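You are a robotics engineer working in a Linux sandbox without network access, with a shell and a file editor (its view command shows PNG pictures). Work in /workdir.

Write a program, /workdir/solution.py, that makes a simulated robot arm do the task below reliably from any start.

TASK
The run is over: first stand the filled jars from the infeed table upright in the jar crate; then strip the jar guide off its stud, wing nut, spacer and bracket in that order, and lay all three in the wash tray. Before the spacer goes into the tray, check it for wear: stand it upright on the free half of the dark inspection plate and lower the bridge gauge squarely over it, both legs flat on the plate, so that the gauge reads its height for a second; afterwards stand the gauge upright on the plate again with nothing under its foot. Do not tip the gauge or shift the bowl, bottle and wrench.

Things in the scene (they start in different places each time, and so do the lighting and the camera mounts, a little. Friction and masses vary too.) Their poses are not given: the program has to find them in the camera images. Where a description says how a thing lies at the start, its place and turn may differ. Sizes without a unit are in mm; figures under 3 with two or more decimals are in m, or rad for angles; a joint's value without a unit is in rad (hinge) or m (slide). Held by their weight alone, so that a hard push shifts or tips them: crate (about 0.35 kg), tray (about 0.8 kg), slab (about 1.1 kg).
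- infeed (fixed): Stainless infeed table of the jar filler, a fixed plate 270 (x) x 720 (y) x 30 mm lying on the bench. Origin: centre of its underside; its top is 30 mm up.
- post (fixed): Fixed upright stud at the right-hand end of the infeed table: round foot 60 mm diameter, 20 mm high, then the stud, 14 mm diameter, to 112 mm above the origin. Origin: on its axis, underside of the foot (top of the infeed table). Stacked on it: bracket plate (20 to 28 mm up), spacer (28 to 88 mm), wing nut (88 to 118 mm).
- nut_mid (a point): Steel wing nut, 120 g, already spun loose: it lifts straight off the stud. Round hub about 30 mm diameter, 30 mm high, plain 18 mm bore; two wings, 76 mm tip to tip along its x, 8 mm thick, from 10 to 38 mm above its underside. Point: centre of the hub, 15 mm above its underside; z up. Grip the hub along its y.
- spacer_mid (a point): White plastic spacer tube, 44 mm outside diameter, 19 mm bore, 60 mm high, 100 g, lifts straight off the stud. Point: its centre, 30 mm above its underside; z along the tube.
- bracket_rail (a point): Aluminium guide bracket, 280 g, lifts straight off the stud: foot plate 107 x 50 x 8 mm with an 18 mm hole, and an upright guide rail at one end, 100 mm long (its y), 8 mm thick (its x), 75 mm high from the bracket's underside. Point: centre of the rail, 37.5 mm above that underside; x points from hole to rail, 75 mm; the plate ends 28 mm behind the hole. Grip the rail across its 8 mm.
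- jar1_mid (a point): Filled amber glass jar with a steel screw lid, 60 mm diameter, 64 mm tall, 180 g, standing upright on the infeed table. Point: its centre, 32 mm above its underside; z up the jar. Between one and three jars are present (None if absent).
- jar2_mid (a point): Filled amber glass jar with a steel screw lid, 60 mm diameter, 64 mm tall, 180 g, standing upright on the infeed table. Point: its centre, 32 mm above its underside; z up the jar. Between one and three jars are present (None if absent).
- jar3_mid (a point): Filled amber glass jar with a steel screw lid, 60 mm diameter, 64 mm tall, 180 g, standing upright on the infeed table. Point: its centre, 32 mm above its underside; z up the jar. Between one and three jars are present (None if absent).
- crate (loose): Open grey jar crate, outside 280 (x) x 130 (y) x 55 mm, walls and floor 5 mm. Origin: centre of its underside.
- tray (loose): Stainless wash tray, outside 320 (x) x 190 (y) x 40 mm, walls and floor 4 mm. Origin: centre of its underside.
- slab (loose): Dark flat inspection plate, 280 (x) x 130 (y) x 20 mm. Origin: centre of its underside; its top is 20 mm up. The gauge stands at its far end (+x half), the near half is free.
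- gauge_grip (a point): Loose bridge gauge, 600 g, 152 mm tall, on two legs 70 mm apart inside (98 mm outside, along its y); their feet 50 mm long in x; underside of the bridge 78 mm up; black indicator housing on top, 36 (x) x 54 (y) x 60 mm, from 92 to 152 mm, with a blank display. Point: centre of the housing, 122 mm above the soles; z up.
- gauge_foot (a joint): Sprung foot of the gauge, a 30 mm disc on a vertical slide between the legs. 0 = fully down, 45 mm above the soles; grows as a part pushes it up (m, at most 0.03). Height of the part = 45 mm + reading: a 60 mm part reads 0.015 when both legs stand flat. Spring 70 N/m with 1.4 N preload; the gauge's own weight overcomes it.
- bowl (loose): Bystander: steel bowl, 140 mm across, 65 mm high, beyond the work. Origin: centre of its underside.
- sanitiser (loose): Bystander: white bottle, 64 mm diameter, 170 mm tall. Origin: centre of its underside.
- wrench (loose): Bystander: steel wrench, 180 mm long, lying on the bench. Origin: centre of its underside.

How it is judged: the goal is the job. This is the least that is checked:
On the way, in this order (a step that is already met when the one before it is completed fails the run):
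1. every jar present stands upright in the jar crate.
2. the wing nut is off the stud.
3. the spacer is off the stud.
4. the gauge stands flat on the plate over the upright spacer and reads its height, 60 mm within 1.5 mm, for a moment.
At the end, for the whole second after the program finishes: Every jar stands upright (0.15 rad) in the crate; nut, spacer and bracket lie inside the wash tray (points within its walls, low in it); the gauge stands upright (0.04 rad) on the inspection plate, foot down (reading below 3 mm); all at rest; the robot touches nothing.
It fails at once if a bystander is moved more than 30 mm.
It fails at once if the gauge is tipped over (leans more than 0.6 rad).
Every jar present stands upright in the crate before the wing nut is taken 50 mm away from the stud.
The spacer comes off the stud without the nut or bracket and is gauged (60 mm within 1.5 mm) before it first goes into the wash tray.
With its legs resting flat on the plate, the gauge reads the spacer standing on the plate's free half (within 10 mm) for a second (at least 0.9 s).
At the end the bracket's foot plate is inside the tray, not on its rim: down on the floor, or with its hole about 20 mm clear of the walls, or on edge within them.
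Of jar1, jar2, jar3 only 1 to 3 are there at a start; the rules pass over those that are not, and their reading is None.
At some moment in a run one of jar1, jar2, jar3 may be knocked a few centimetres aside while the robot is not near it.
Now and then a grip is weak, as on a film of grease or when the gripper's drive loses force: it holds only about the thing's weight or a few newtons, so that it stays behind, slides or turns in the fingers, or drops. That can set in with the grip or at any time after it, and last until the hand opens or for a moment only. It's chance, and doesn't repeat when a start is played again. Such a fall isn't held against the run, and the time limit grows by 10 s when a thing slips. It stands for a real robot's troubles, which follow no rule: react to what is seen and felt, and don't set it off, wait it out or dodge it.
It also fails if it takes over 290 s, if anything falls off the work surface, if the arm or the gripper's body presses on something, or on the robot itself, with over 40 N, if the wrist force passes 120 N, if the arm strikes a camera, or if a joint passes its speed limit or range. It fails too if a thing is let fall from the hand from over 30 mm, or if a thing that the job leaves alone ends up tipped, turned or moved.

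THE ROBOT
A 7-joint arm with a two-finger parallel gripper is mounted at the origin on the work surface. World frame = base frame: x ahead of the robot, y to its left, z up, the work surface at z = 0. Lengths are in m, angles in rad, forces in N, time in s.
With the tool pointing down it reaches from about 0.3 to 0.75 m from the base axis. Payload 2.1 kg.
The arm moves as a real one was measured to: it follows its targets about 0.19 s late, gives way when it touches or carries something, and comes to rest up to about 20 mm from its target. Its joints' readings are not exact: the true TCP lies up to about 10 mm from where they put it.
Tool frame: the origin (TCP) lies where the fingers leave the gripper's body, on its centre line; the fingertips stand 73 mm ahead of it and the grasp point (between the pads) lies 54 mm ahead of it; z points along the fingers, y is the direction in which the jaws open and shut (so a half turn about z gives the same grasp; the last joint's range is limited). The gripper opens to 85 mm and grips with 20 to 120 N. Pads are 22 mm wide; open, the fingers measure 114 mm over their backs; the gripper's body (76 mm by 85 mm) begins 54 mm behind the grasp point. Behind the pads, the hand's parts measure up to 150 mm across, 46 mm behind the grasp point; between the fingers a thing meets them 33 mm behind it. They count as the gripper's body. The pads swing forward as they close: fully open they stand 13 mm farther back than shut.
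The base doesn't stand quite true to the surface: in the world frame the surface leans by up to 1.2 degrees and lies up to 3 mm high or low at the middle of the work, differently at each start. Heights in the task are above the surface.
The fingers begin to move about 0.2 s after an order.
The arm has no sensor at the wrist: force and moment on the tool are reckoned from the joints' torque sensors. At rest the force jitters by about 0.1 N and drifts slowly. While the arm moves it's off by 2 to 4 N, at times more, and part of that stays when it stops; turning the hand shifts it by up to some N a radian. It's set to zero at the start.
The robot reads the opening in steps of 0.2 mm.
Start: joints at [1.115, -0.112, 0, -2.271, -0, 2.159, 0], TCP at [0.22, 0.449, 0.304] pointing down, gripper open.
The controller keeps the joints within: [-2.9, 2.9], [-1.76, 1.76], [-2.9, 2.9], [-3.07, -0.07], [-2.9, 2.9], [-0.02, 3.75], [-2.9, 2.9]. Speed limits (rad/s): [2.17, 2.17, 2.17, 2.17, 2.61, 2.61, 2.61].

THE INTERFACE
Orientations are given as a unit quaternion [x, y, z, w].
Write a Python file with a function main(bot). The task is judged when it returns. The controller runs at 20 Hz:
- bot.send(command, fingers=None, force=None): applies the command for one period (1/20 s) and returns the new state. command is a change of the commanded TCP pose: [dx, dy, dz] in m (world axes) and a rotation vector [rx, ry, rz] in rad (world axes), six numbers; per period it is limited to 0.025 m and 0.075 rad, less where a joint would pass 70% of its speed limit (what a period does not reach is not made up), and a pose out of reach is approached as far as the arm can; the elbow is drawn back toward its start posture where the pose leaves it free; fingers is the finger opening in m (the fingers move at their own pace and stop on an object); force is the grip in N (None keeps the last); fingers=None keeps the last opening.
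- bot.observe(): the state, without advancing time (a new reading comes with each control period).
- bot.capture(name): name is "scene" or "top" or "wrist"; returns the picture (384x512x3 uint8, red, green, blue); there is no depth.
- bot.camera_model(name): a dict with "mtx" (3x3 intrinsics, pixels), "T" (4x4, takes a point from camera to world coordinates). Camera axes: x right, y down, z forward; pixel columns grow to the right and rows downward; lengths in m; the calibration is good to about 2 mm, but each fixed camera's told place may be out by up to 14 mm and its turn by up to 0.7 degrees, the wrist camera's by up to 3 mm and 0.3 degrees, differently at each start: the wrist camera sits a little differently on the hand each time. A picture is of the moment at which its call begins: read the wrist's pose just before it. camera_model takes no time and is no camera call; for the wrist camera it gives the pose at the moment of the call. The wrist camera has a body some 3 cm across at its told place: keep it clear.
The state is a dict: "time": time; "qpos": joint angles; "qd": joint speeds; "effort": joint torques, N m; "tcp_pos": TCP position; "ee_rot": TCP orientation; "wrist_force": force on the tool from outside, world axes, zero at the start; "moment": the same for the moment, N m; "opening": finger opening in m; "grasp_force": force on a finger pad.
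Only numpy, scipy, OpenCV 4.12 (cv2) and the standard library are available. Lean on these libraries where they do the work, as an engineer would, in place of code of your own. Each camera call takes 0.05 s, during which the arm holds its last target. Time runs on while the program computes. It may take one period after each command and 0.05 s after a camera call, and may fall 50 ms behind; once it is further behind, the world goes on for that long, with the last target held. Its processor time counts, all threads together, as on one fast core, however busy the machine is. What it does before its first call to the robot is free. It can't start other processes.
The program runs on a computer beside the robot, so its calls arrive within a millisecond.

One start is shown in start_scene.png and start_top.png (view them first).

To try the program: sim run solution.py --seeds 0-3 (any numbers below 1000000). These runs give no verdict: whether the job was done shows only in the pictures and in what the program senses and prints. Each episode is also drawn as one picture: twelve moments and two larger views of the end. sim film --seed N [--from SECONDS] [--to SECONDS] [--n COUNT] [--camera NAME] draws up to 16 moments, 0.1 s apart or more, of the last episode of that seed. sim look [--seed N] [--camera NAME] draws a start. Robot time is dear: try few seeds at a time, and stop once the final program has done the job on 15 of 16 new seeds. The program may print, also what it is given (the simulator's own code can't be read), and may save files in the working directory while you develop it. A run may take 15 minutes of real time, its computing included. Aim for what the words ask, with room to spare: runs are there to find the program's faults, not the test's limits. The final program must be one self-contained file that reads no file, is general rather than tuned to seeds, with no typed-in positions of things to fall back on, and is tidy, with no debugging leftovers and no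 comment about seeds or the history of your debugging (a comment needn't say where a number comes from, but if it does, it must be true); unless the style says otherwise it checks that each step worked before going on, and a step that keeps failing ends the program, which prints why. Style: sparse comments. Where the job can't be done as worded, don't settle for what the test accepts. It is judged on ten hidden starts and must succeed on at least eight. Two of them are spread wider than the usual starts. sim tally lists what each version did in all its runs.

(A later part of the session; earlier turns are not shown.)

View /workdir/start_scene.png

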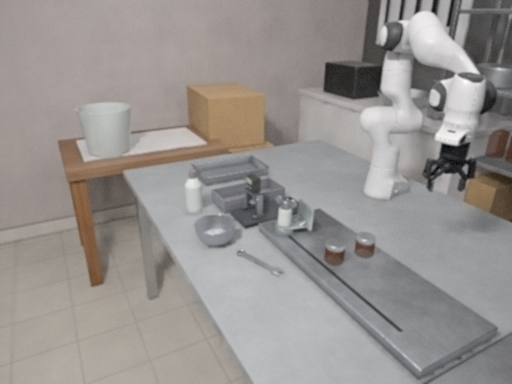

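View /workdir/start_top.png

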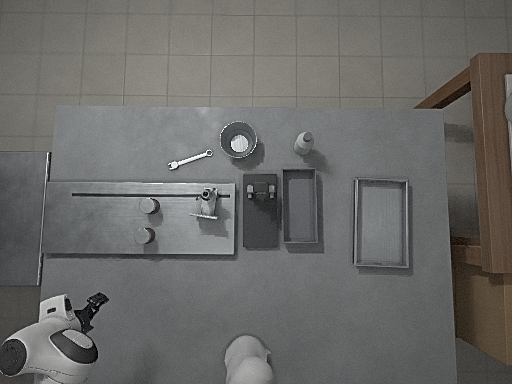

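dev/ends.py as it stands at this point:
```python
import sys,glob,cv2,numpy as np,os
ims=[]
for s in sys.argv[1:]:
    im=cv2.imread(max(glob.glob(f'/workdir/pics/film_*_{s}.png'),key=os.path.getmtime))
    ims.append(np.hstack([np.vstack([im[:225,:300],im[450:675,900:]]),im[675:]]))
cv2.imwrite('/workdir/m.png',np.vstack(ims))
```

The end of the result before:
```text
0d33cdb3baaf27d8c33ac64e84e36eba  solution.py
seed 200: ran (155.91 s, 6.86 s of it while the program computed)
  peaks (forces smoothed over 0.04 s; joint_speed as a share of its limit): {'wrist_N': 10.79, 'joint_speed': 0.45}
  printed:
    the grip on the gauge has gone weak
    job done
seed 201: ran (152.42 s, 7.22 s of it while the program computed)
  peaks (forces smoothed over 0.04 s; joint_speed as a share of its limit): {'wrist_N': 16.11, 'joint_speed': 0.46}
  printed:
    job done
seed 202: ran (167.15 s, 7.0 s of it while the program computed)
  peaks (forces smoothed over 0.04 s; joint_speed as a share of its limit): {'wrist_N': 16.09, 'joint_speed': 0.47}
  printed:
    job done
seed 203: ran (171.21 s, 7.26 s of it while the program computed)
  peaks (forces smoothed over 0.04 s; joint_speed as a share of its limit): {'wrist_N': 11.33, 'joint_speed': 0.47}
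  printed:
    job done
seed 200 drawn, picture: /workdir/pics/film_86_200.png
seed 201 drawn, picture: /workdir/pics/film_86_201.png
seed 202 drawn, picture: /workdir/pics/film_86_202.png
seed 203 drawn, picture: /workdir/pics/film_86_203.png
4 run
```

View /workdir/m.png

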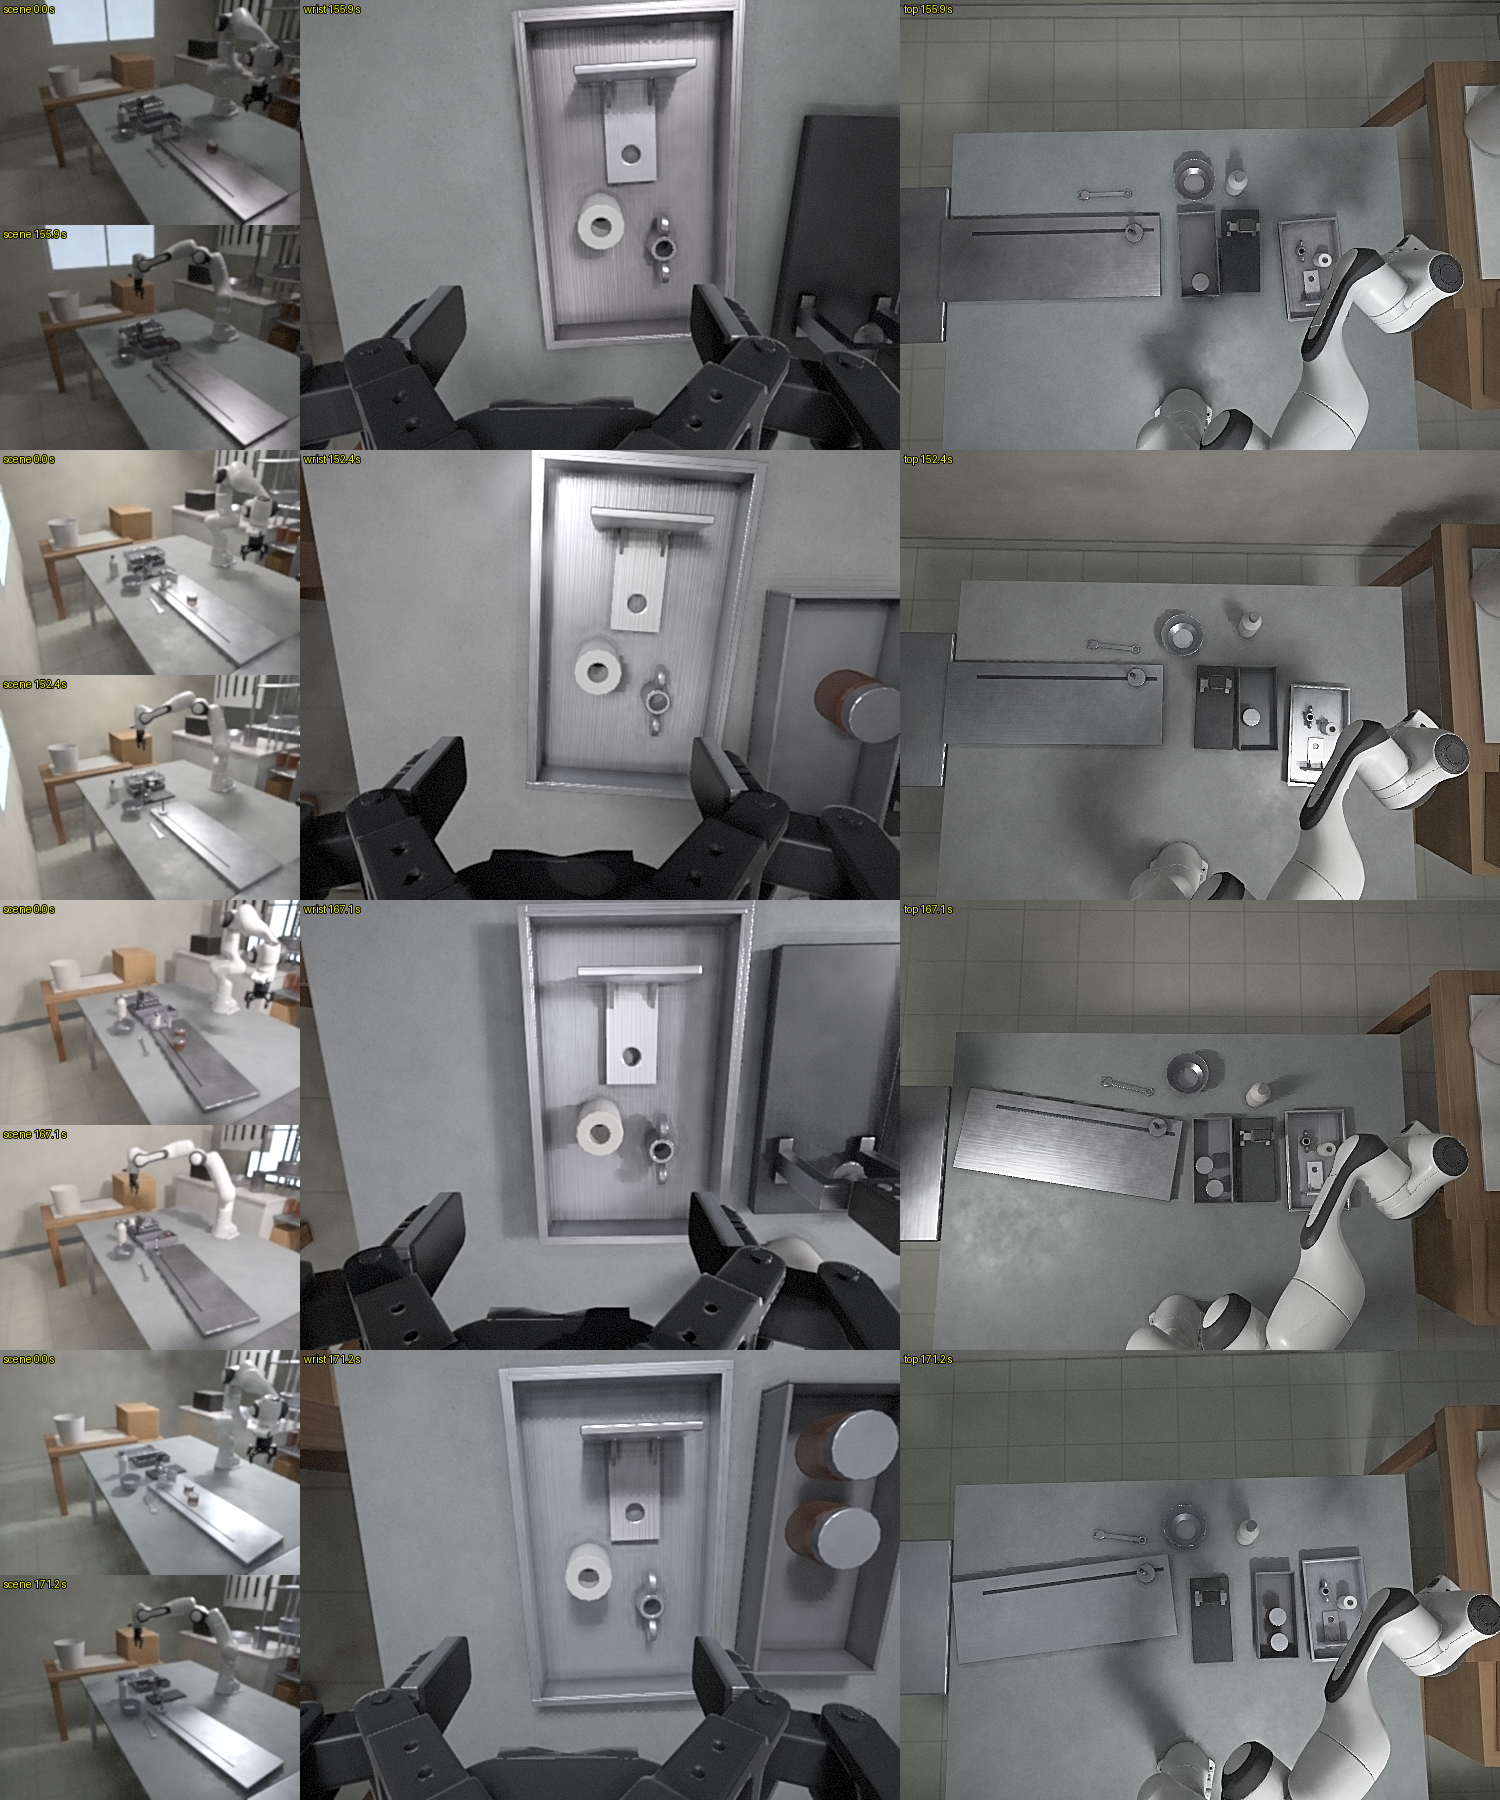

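```bash
cd /workdir && sim run solution.py --seeds 204-207; python3 dev/ends.py 204 205 206 207
```

View /workdir/m.png

```text
seed 204: ran (173.37 s, 7.12 s of it while the program computed)
  peaks (forces smoothed over 0.04 s; joint_speed as a share of its limit): {'wrist_N': 12.31, 'joint_speed': 0.47}
  printed:
    job done
seed 205: ran (154.31 s, 6.86 s of it while the program computed)
  peaks (forces smoothed over 0.04 s; joint_speed as a share of its limit): {'wrist_N': 9.01, 'joint_speed': 0.48}
  printed:
    job done
seed 206: ran (208.17 s, 7.67 s of it while the program computed)
  peaks (forces smoothed over 0.04 s; joint_speed as a share of its limit): {'wrist_N': 29.06, 'joint_speed': 0.47}
  printed:
    the place for the jar is taken
    job done
seed 207: ran (163.04 s, 6.84 s of it while the program computed)
  peaks (forces smoothed over 0.04 s; joint_speed as a share of its limit): {'wrist_N': 9.07, 'joint_speed': 0.46}
  printed:
    job done
seed 204 drawn, picture: /workdir/pics/film_90_204.png
seed 205 drawn, picture: /workdir/pics/film_90_205.png
seed 206 drawn, picture: /workdir/pics/film_90_206.png
seed 207 drawn, picture: /workdir/pics/film_90_207.png
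4 run
```

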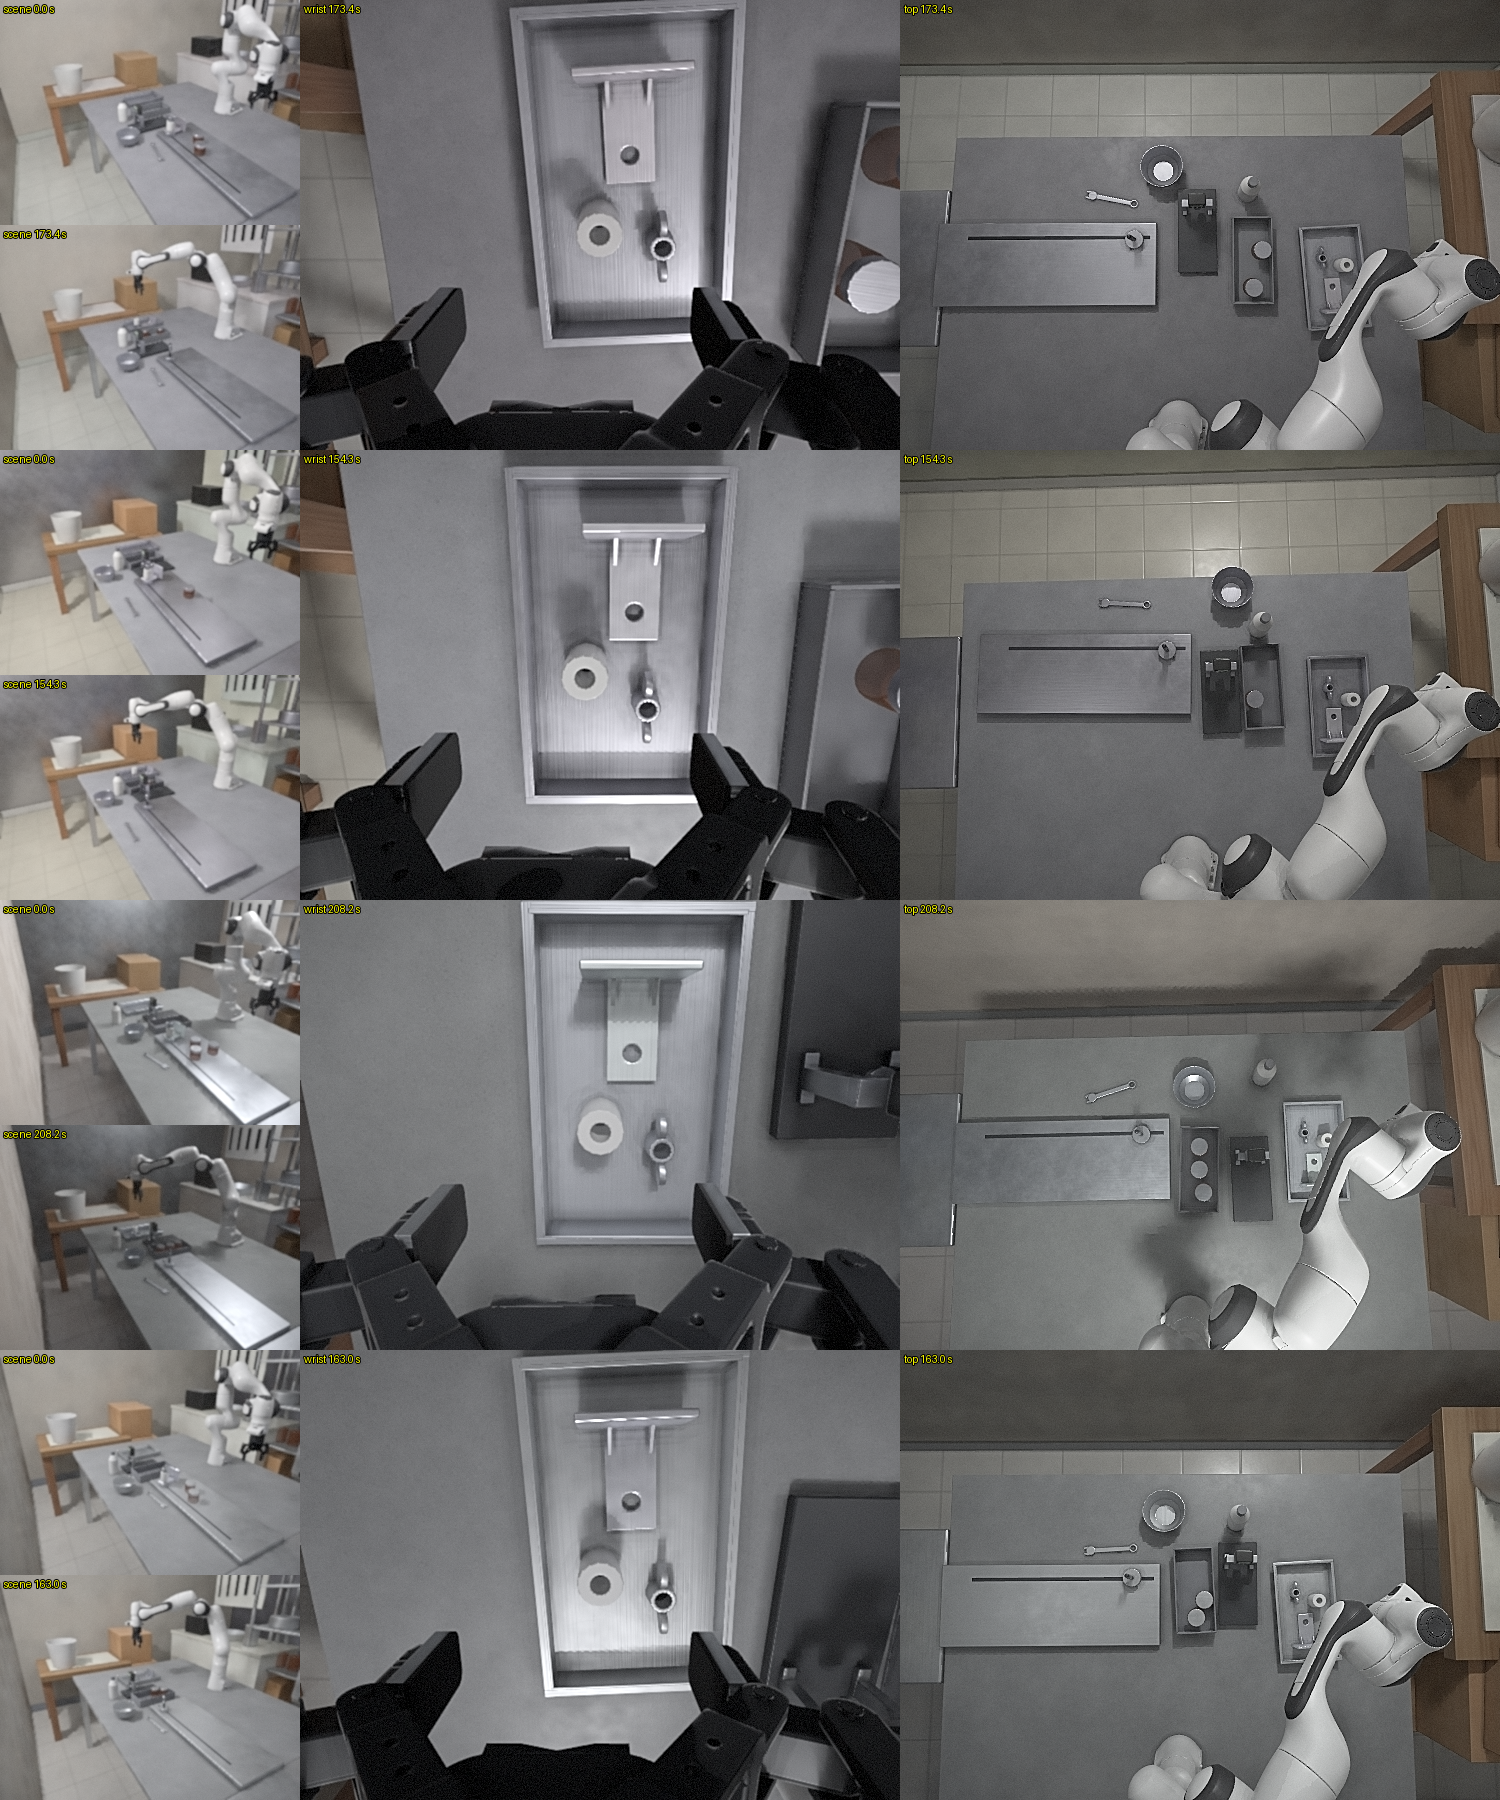

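```bash
cd /workdir && md5sum solution.py; cp $(sim film --seed 206 --from 38 --to 98 --n 16 --camera top | sed 's/picture: //') p.png; sim run solution.py --seeds 208-211; python3 dev/ends.py 208 209 210 211
```

View /workdir/p.png

View /workdir/m.png

```text
0d33cdb3baaf27d8c33ac64e84e36eba  solution.py
seed 208: ran (194.56 s, 7.61 s of it while the program computed)
  peaks (forces smoothed over 0.04 s; joint_speed as a share of its limit): {'wrist_N': 9.7, 'joint_speed': 0.47}
  printed:
    job done
seed 209: ran (168.92 s, 7.27 s of it while the program computed)
  peaks (forces smoothed over 0.04 s; joint_speed as a share of its limit): {'wrist_N': 10.57, 'joint_speed': 0.49}
  printed:
    job done
seed 210: ran (183.67 s, 10.97 s of it while the program computed)
  peaks (forces smoothed over 0.04 s; joint_speed as a share of its limit): {'wrist_N': 12.12, 'joint_speed': 0.45}
  printed:
    the fingers closed to 63 mm on the jar
    job done
seed 211: ran (152.51 s, 7.06 s of it while the program computed)
  peaks (forces smoothed over 0.04 s; joint_speed as a share of its limit): {'wrist_N': 10.89, 'joint_speed': 0.52}
  printed:
    job done
seed 208 drawn, picture: /workdir/pics/film_94_208.png
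seed 209 drawn, picture: /workdir/pics/film_94_209.png
seed 210 drawn, picture: /workdir/pics/film_94_210.png
seed 211 drawn, picture: /workdir/pics/film_94_211.png
4 run
```

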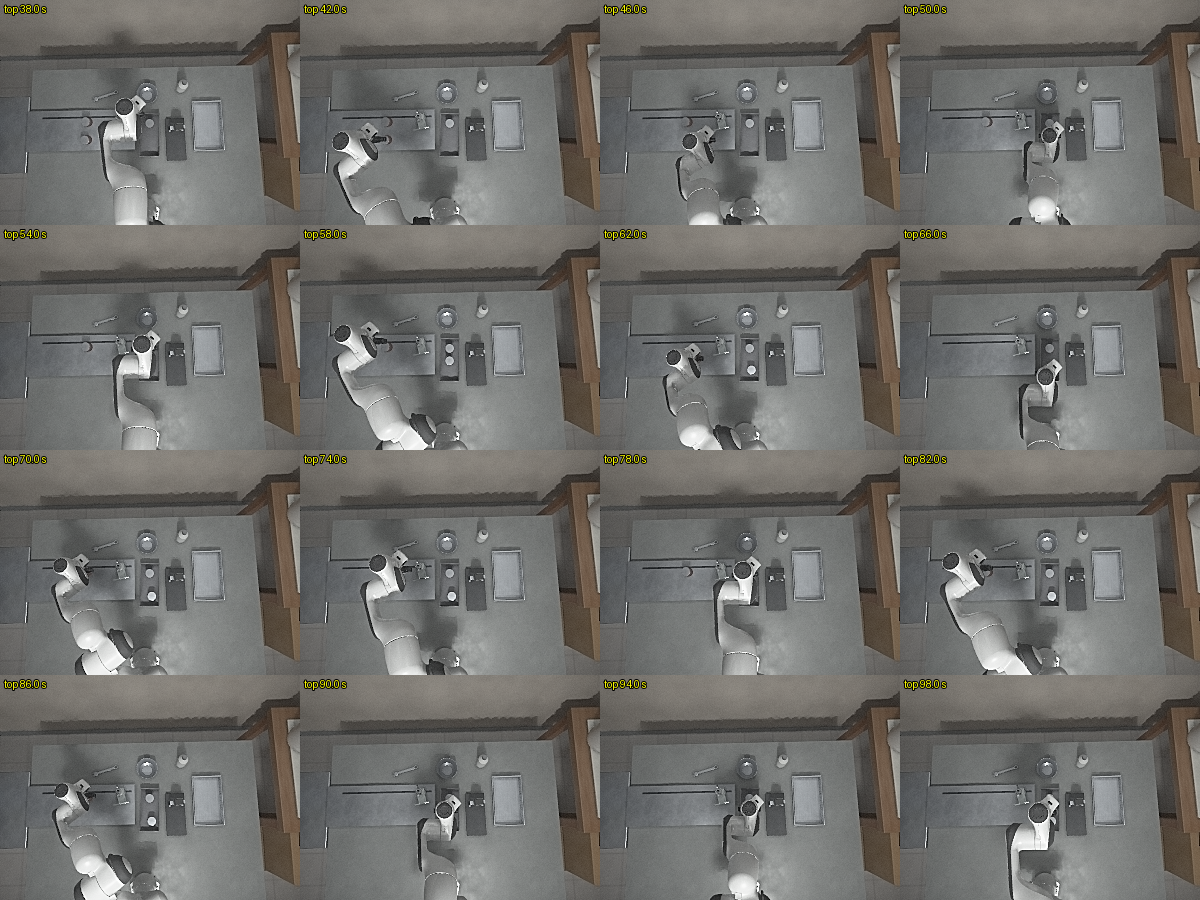

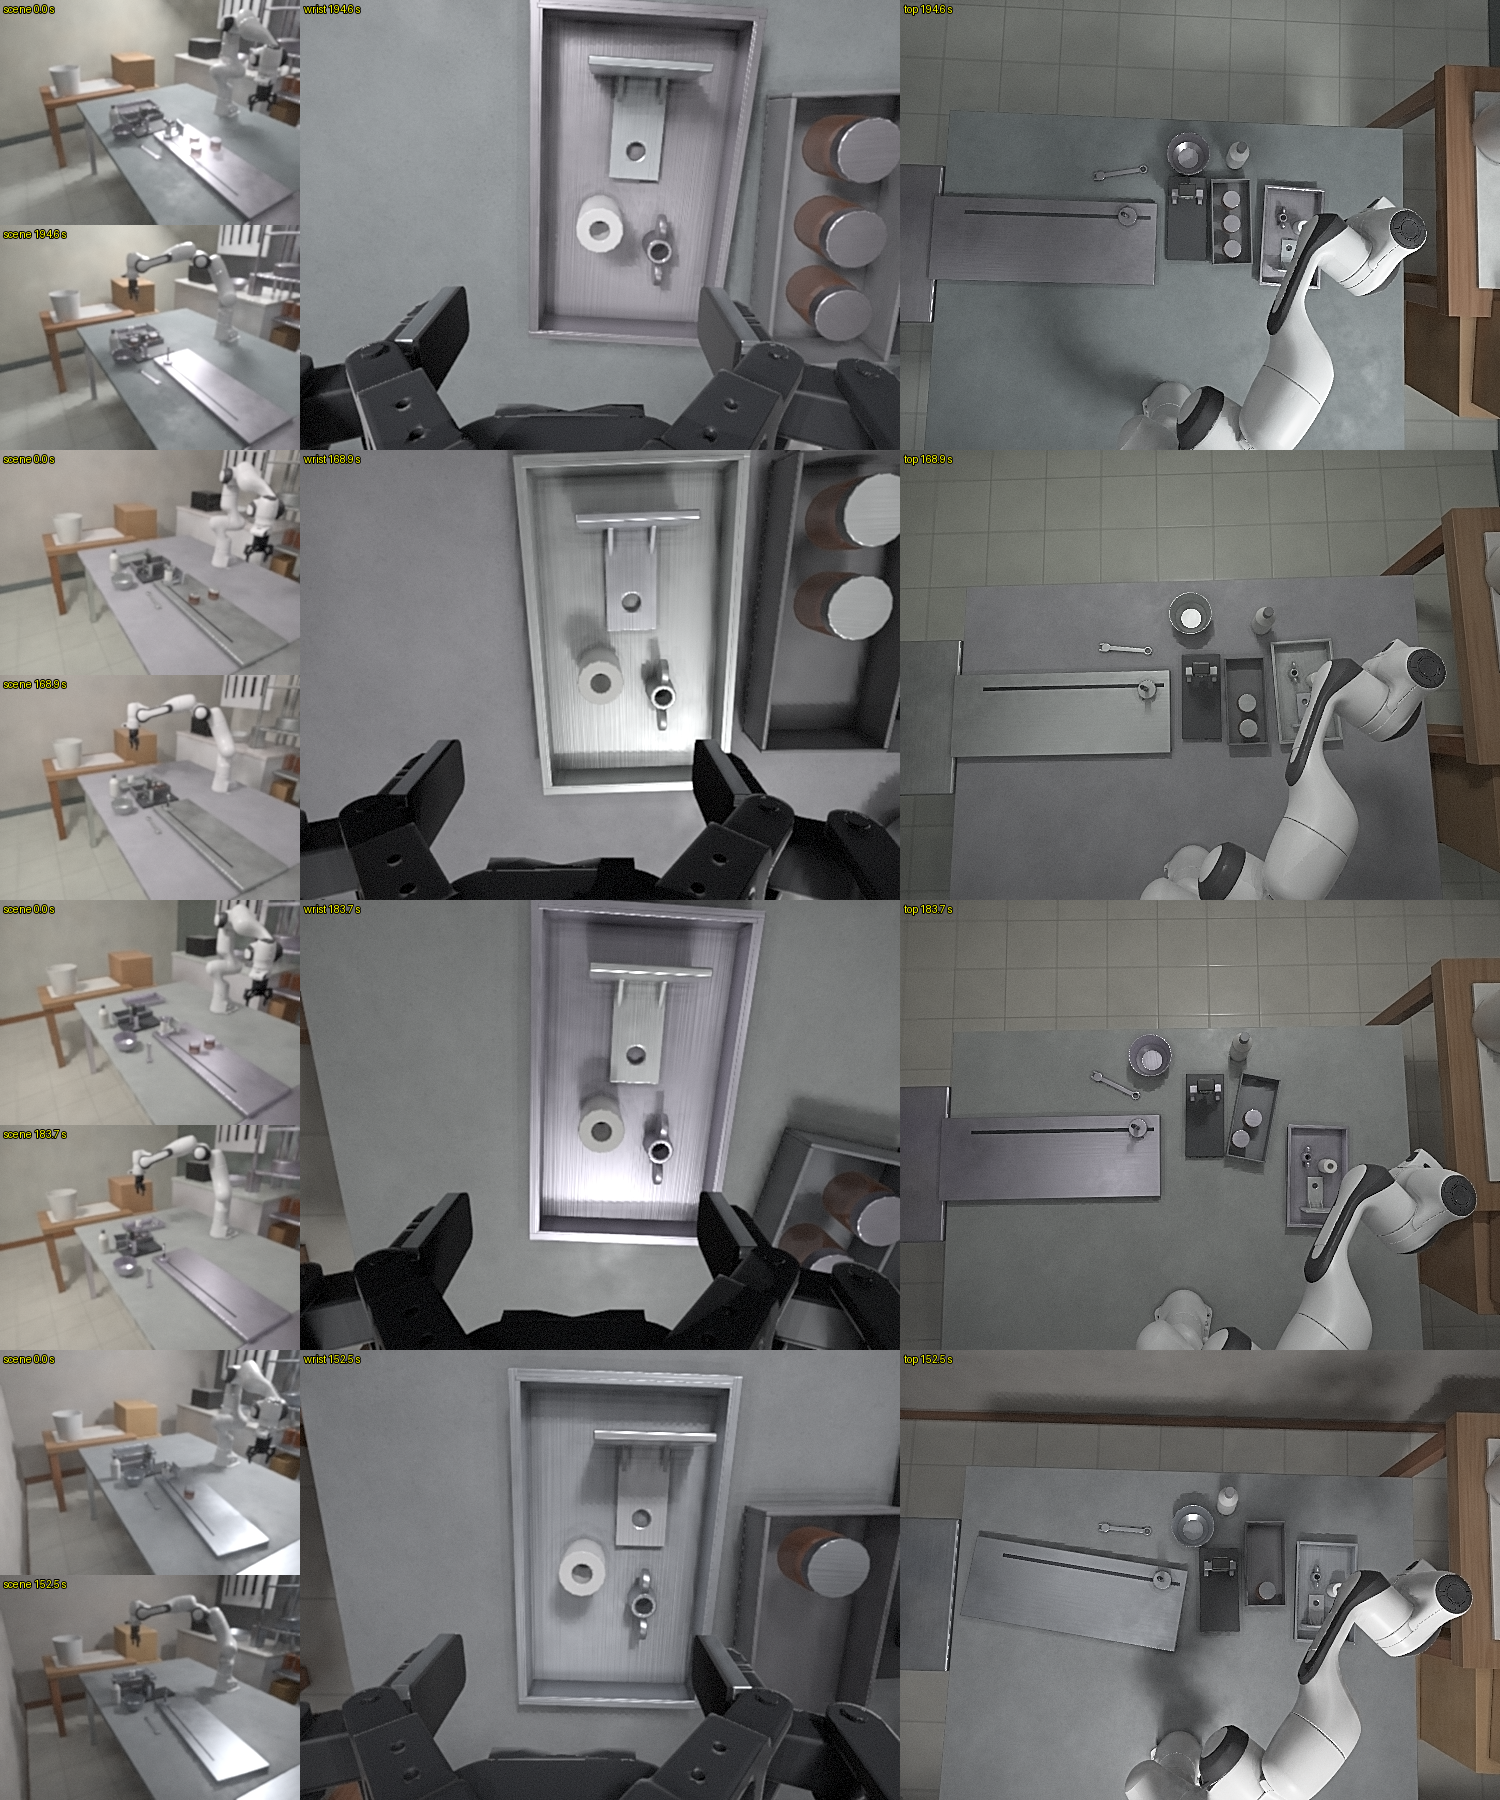

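```bash
cd /workdir && cp $(sim film --seed 210 --from 24 --to 54 --n 16 --camera wrist | sed 's/picture: //') p.png; sim run solution.py --seeds 212-215; python3 dev/ends.py 212 213 214 215
```

View /workdir/p.png

View /workdir/m.png

```text
seed 212: ran (191.13 s, 7.33 s of it while the program computed)
  peaks (forces smoothed over 0.04 s; joint_speed as a share of its limit): {'wrist_N': 14.0, 'joint_speed': 0.48}
  printed:
    job done
seed 213: ran (159.22 s, 6.67 s of it while the program computed)
  peaks (forces smoothed over 0.04 s; joint_speed as a share of its limit): {'wrist_N': 10.11, 'joint_speed': 0.48}
  printed:
    the grip on the spacer has gone weak
    job done
seed 214: ran (183.96 s, 7.81 s of it while the program computed)
  peaks (forces smoothed over 0.04 s; joint_speed as a share of its limit): {'wrist_N': 9.83, 'joint_speed': 0.48}
  printed:
    job done
seed 215: ran (164.72 s, 6.67 s of it while the program computed)
  peaks (forces smoothed over 0.04 s; joint_speed as a share of its limit): {'wrist_N': 11.38, 'joint_speed': 0.48}
  printed:
    the grip on the wing nut has gone weak
    the grip on the spacer has gone weak
    job done
seed 212 drawn, picture: /workdir/pics/film_98_212.png
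seed 213 drawn, picture: /workdir/pics/film_98_213.png
seed 214 drawn, picture: /workdir/pics/film_98_214.png
seed 215 drawn, picture: /workdir/pics/film_98_215.png
4 run
```

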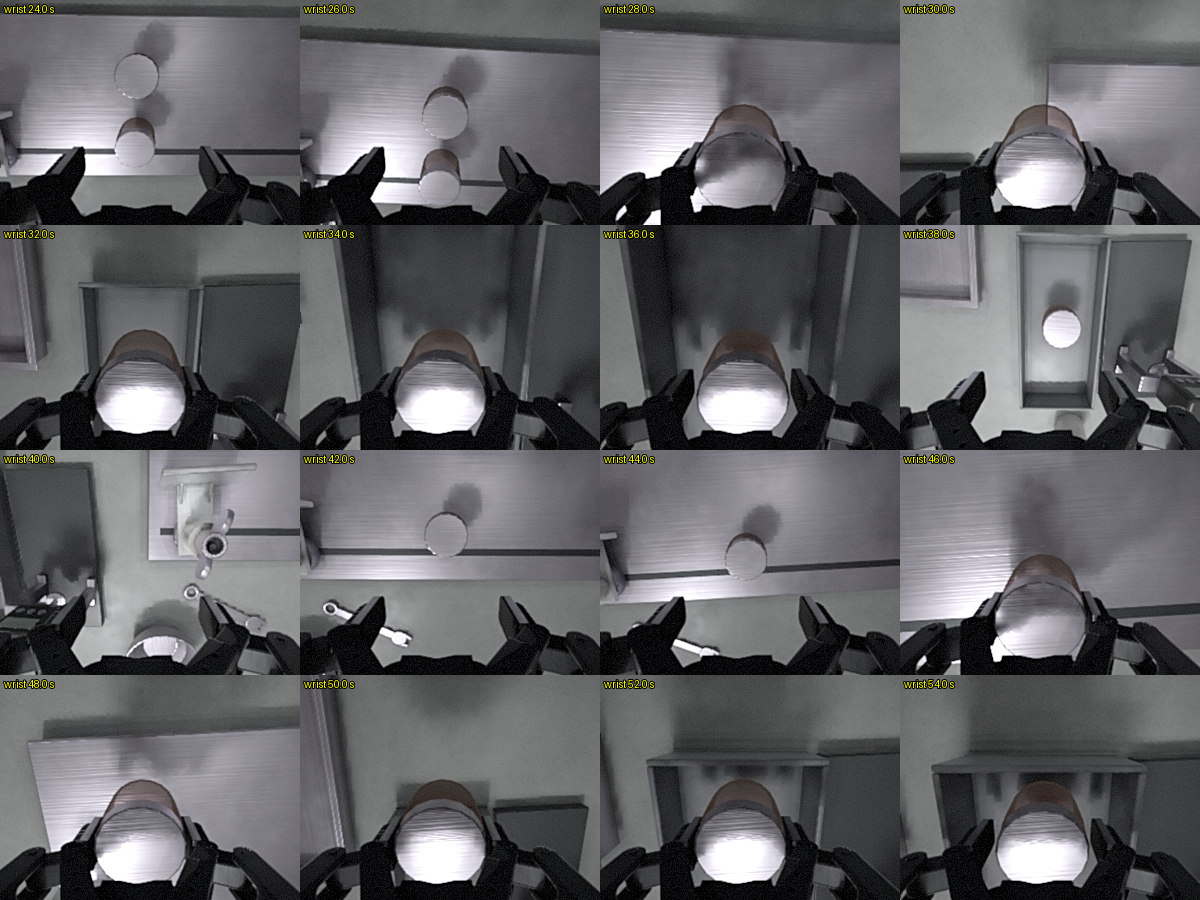

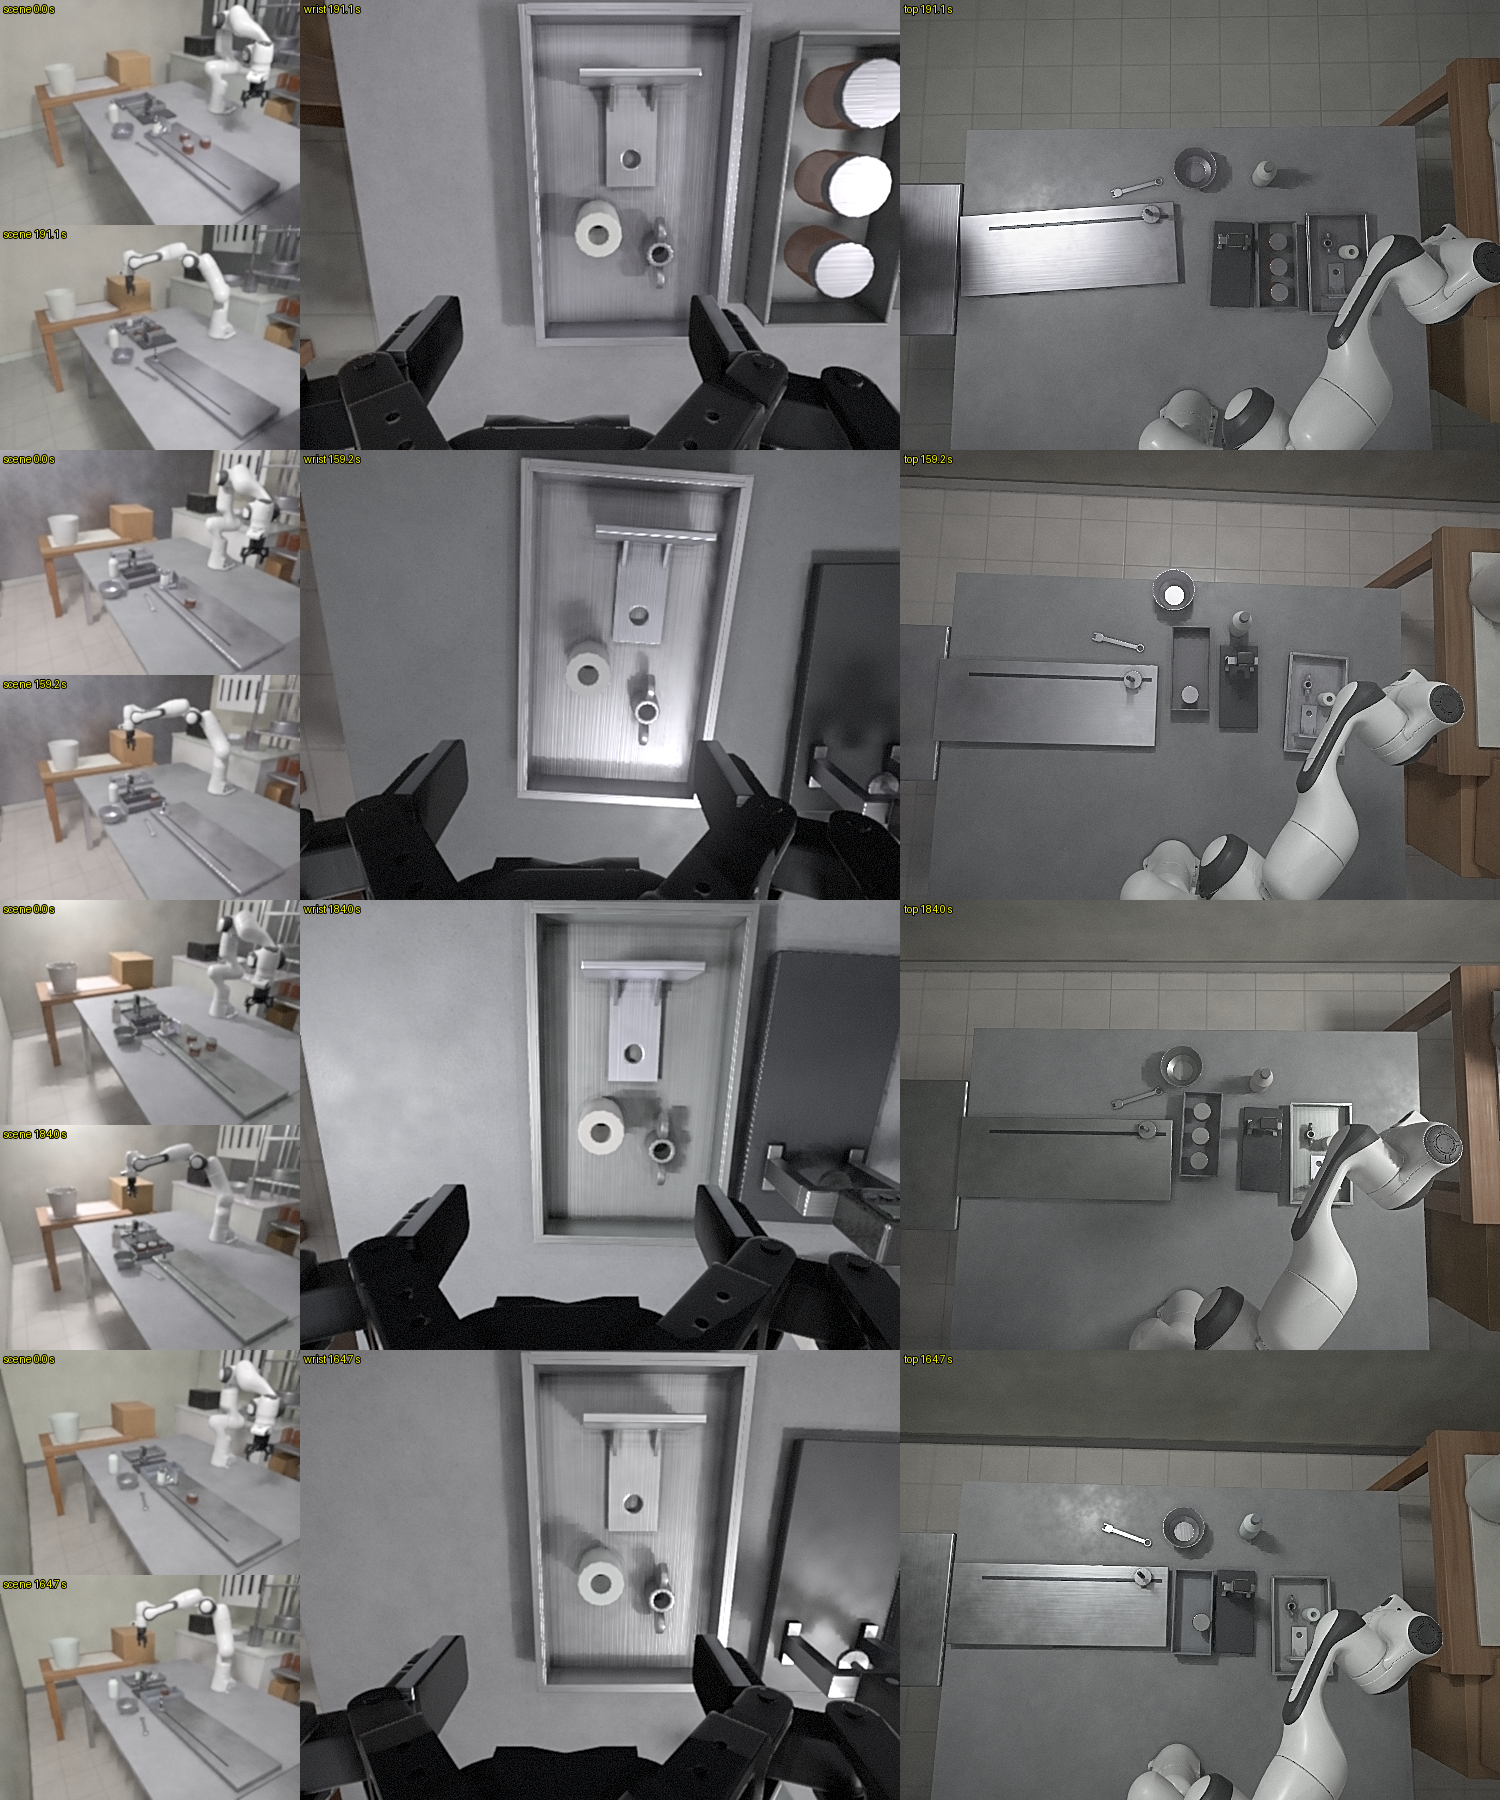

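```bash
cd /workdir && cp $(sim film --seed 210 --from 55 --to 77.5 --n 16 --camera wrist | sed 's/picture: //') p.png; cp $(sim film --seed 210 --from 0 --to 183 --n 5 --camera top | sed 's/picture: //') m.png; sim tally | tail -40; md5sum solution.py
```

View /workdir/p.png

View /workdir/m.png

```text
versions 1-8: 37 runs
version 9, dev/run.py: 12 runs, on seeds 3-14; peak wrist force 3 N, highest fall 0 mm, largest shift of a thing to be left alone 0 mm
version 10, dev/run.py: 4 runs, on seeds 2-5; peak wrist force 21 N, highest fall 10 mm, largest shift of a thing to be left alone 150 mm
version 11, dev/run.py: 4 runs, on seeds 6-9; peak wrist force 20 N, highest fall 0 mm, largest shift of a thing to be left alone 0 mm
version 12, dev/run.py: 4 runs, on seeds 1,4-5,7; peak wrist force 38 N, highest fall 99 mm, largest shift of a thing to be left alone 0 mm
version 13, dev/run.py: 4 runs, on seeds 1,4-5,7; peak wrist force 86 N, highest fall 85 mm, largest shift of a thing to be left alone 0 mm
version 14, dev/run.py: 2 runs, on seeds 4-5; peak wrist force 17 N, highest fall 67 mm, largest shift of a thing to be left alone 0 mm
version 15, dev/run.py: 2 runs, on seeds 4-5; peak wrist force 8 N, highest fall 35 mm, largest shift of a thing to be left alone 0 mm
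version 16, dev/run.py: 2 runs, on seeds 4-5; peak wrist force 73 N, highest fall 40 mm, largest shift of a thing to be left alone 0 mm
version 17, dev/run.py: 2 runs, on seeds 4-5; peak wrist force 16 N, highest fall 37 mm, largest shift of a thing to be left alone 0 mm
version 18, solution.py: 8 runs, on seeds 100-107; peak wrist force 14 N, highest fall 0 mm, largest shift of a thing to be left alone 0 mm
version 19, dev/run.py: 1 runs, on seeds 107; peak wrist force 14 N, highest fall 0 mm, largest shift of a thing to be left alone 0 mm
version 20, solution.py as it stands: 16 runs, on seeds 200-215; peak wrist force 29 N, highest fall 0 mm, largest shift of a thing to be left alone 0 mm
0d33cdb3baaf27d8c33ac64e84e36eba  solution.py
```

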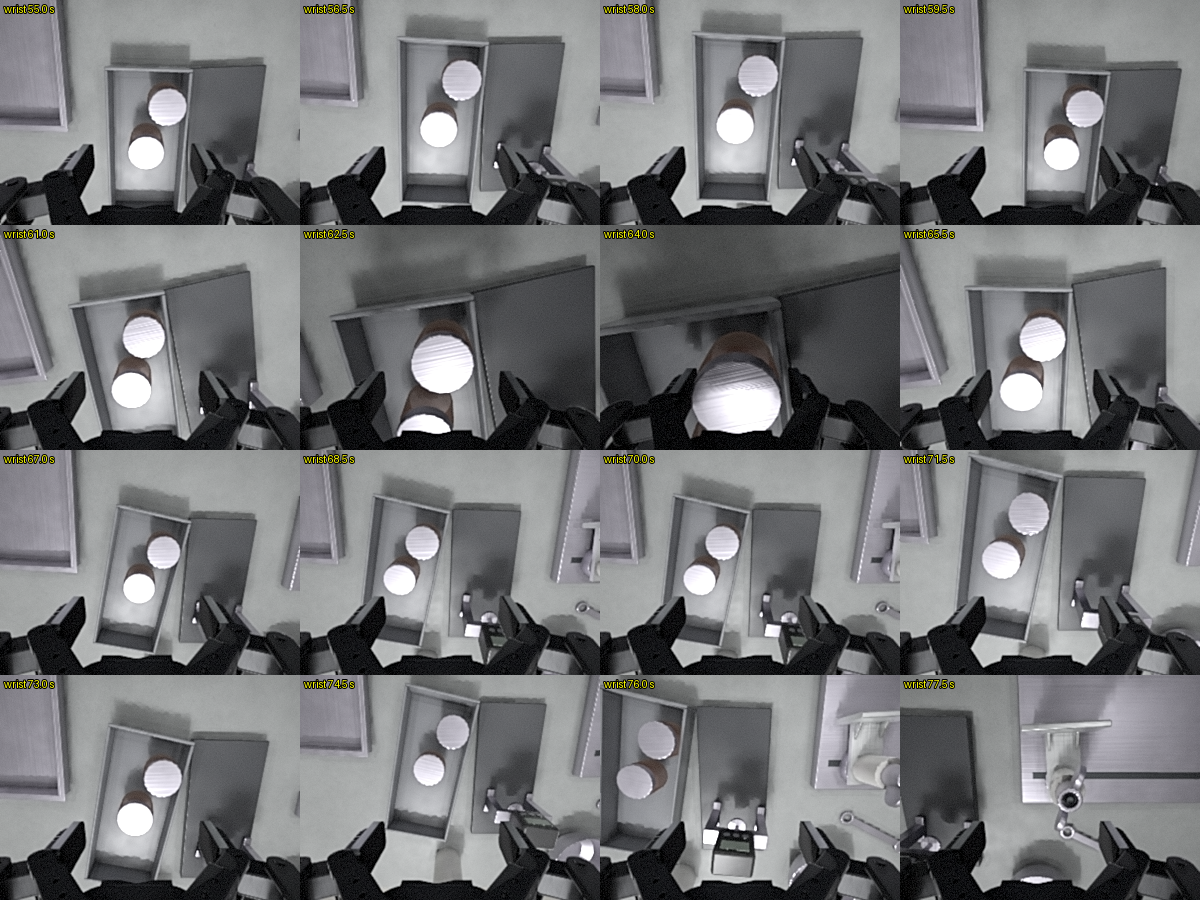

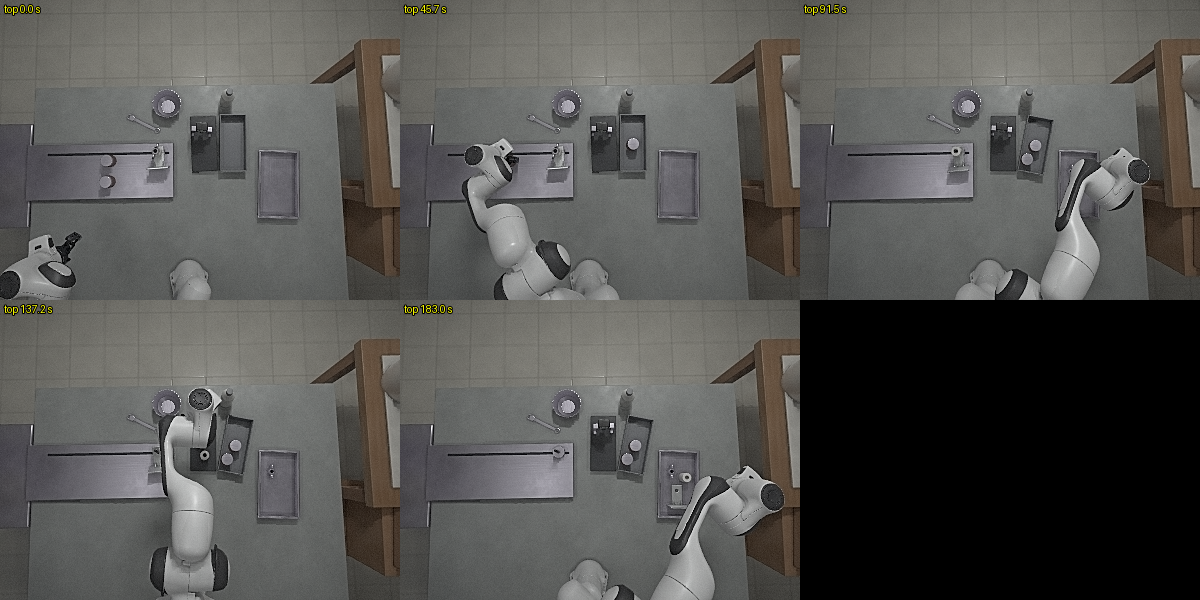

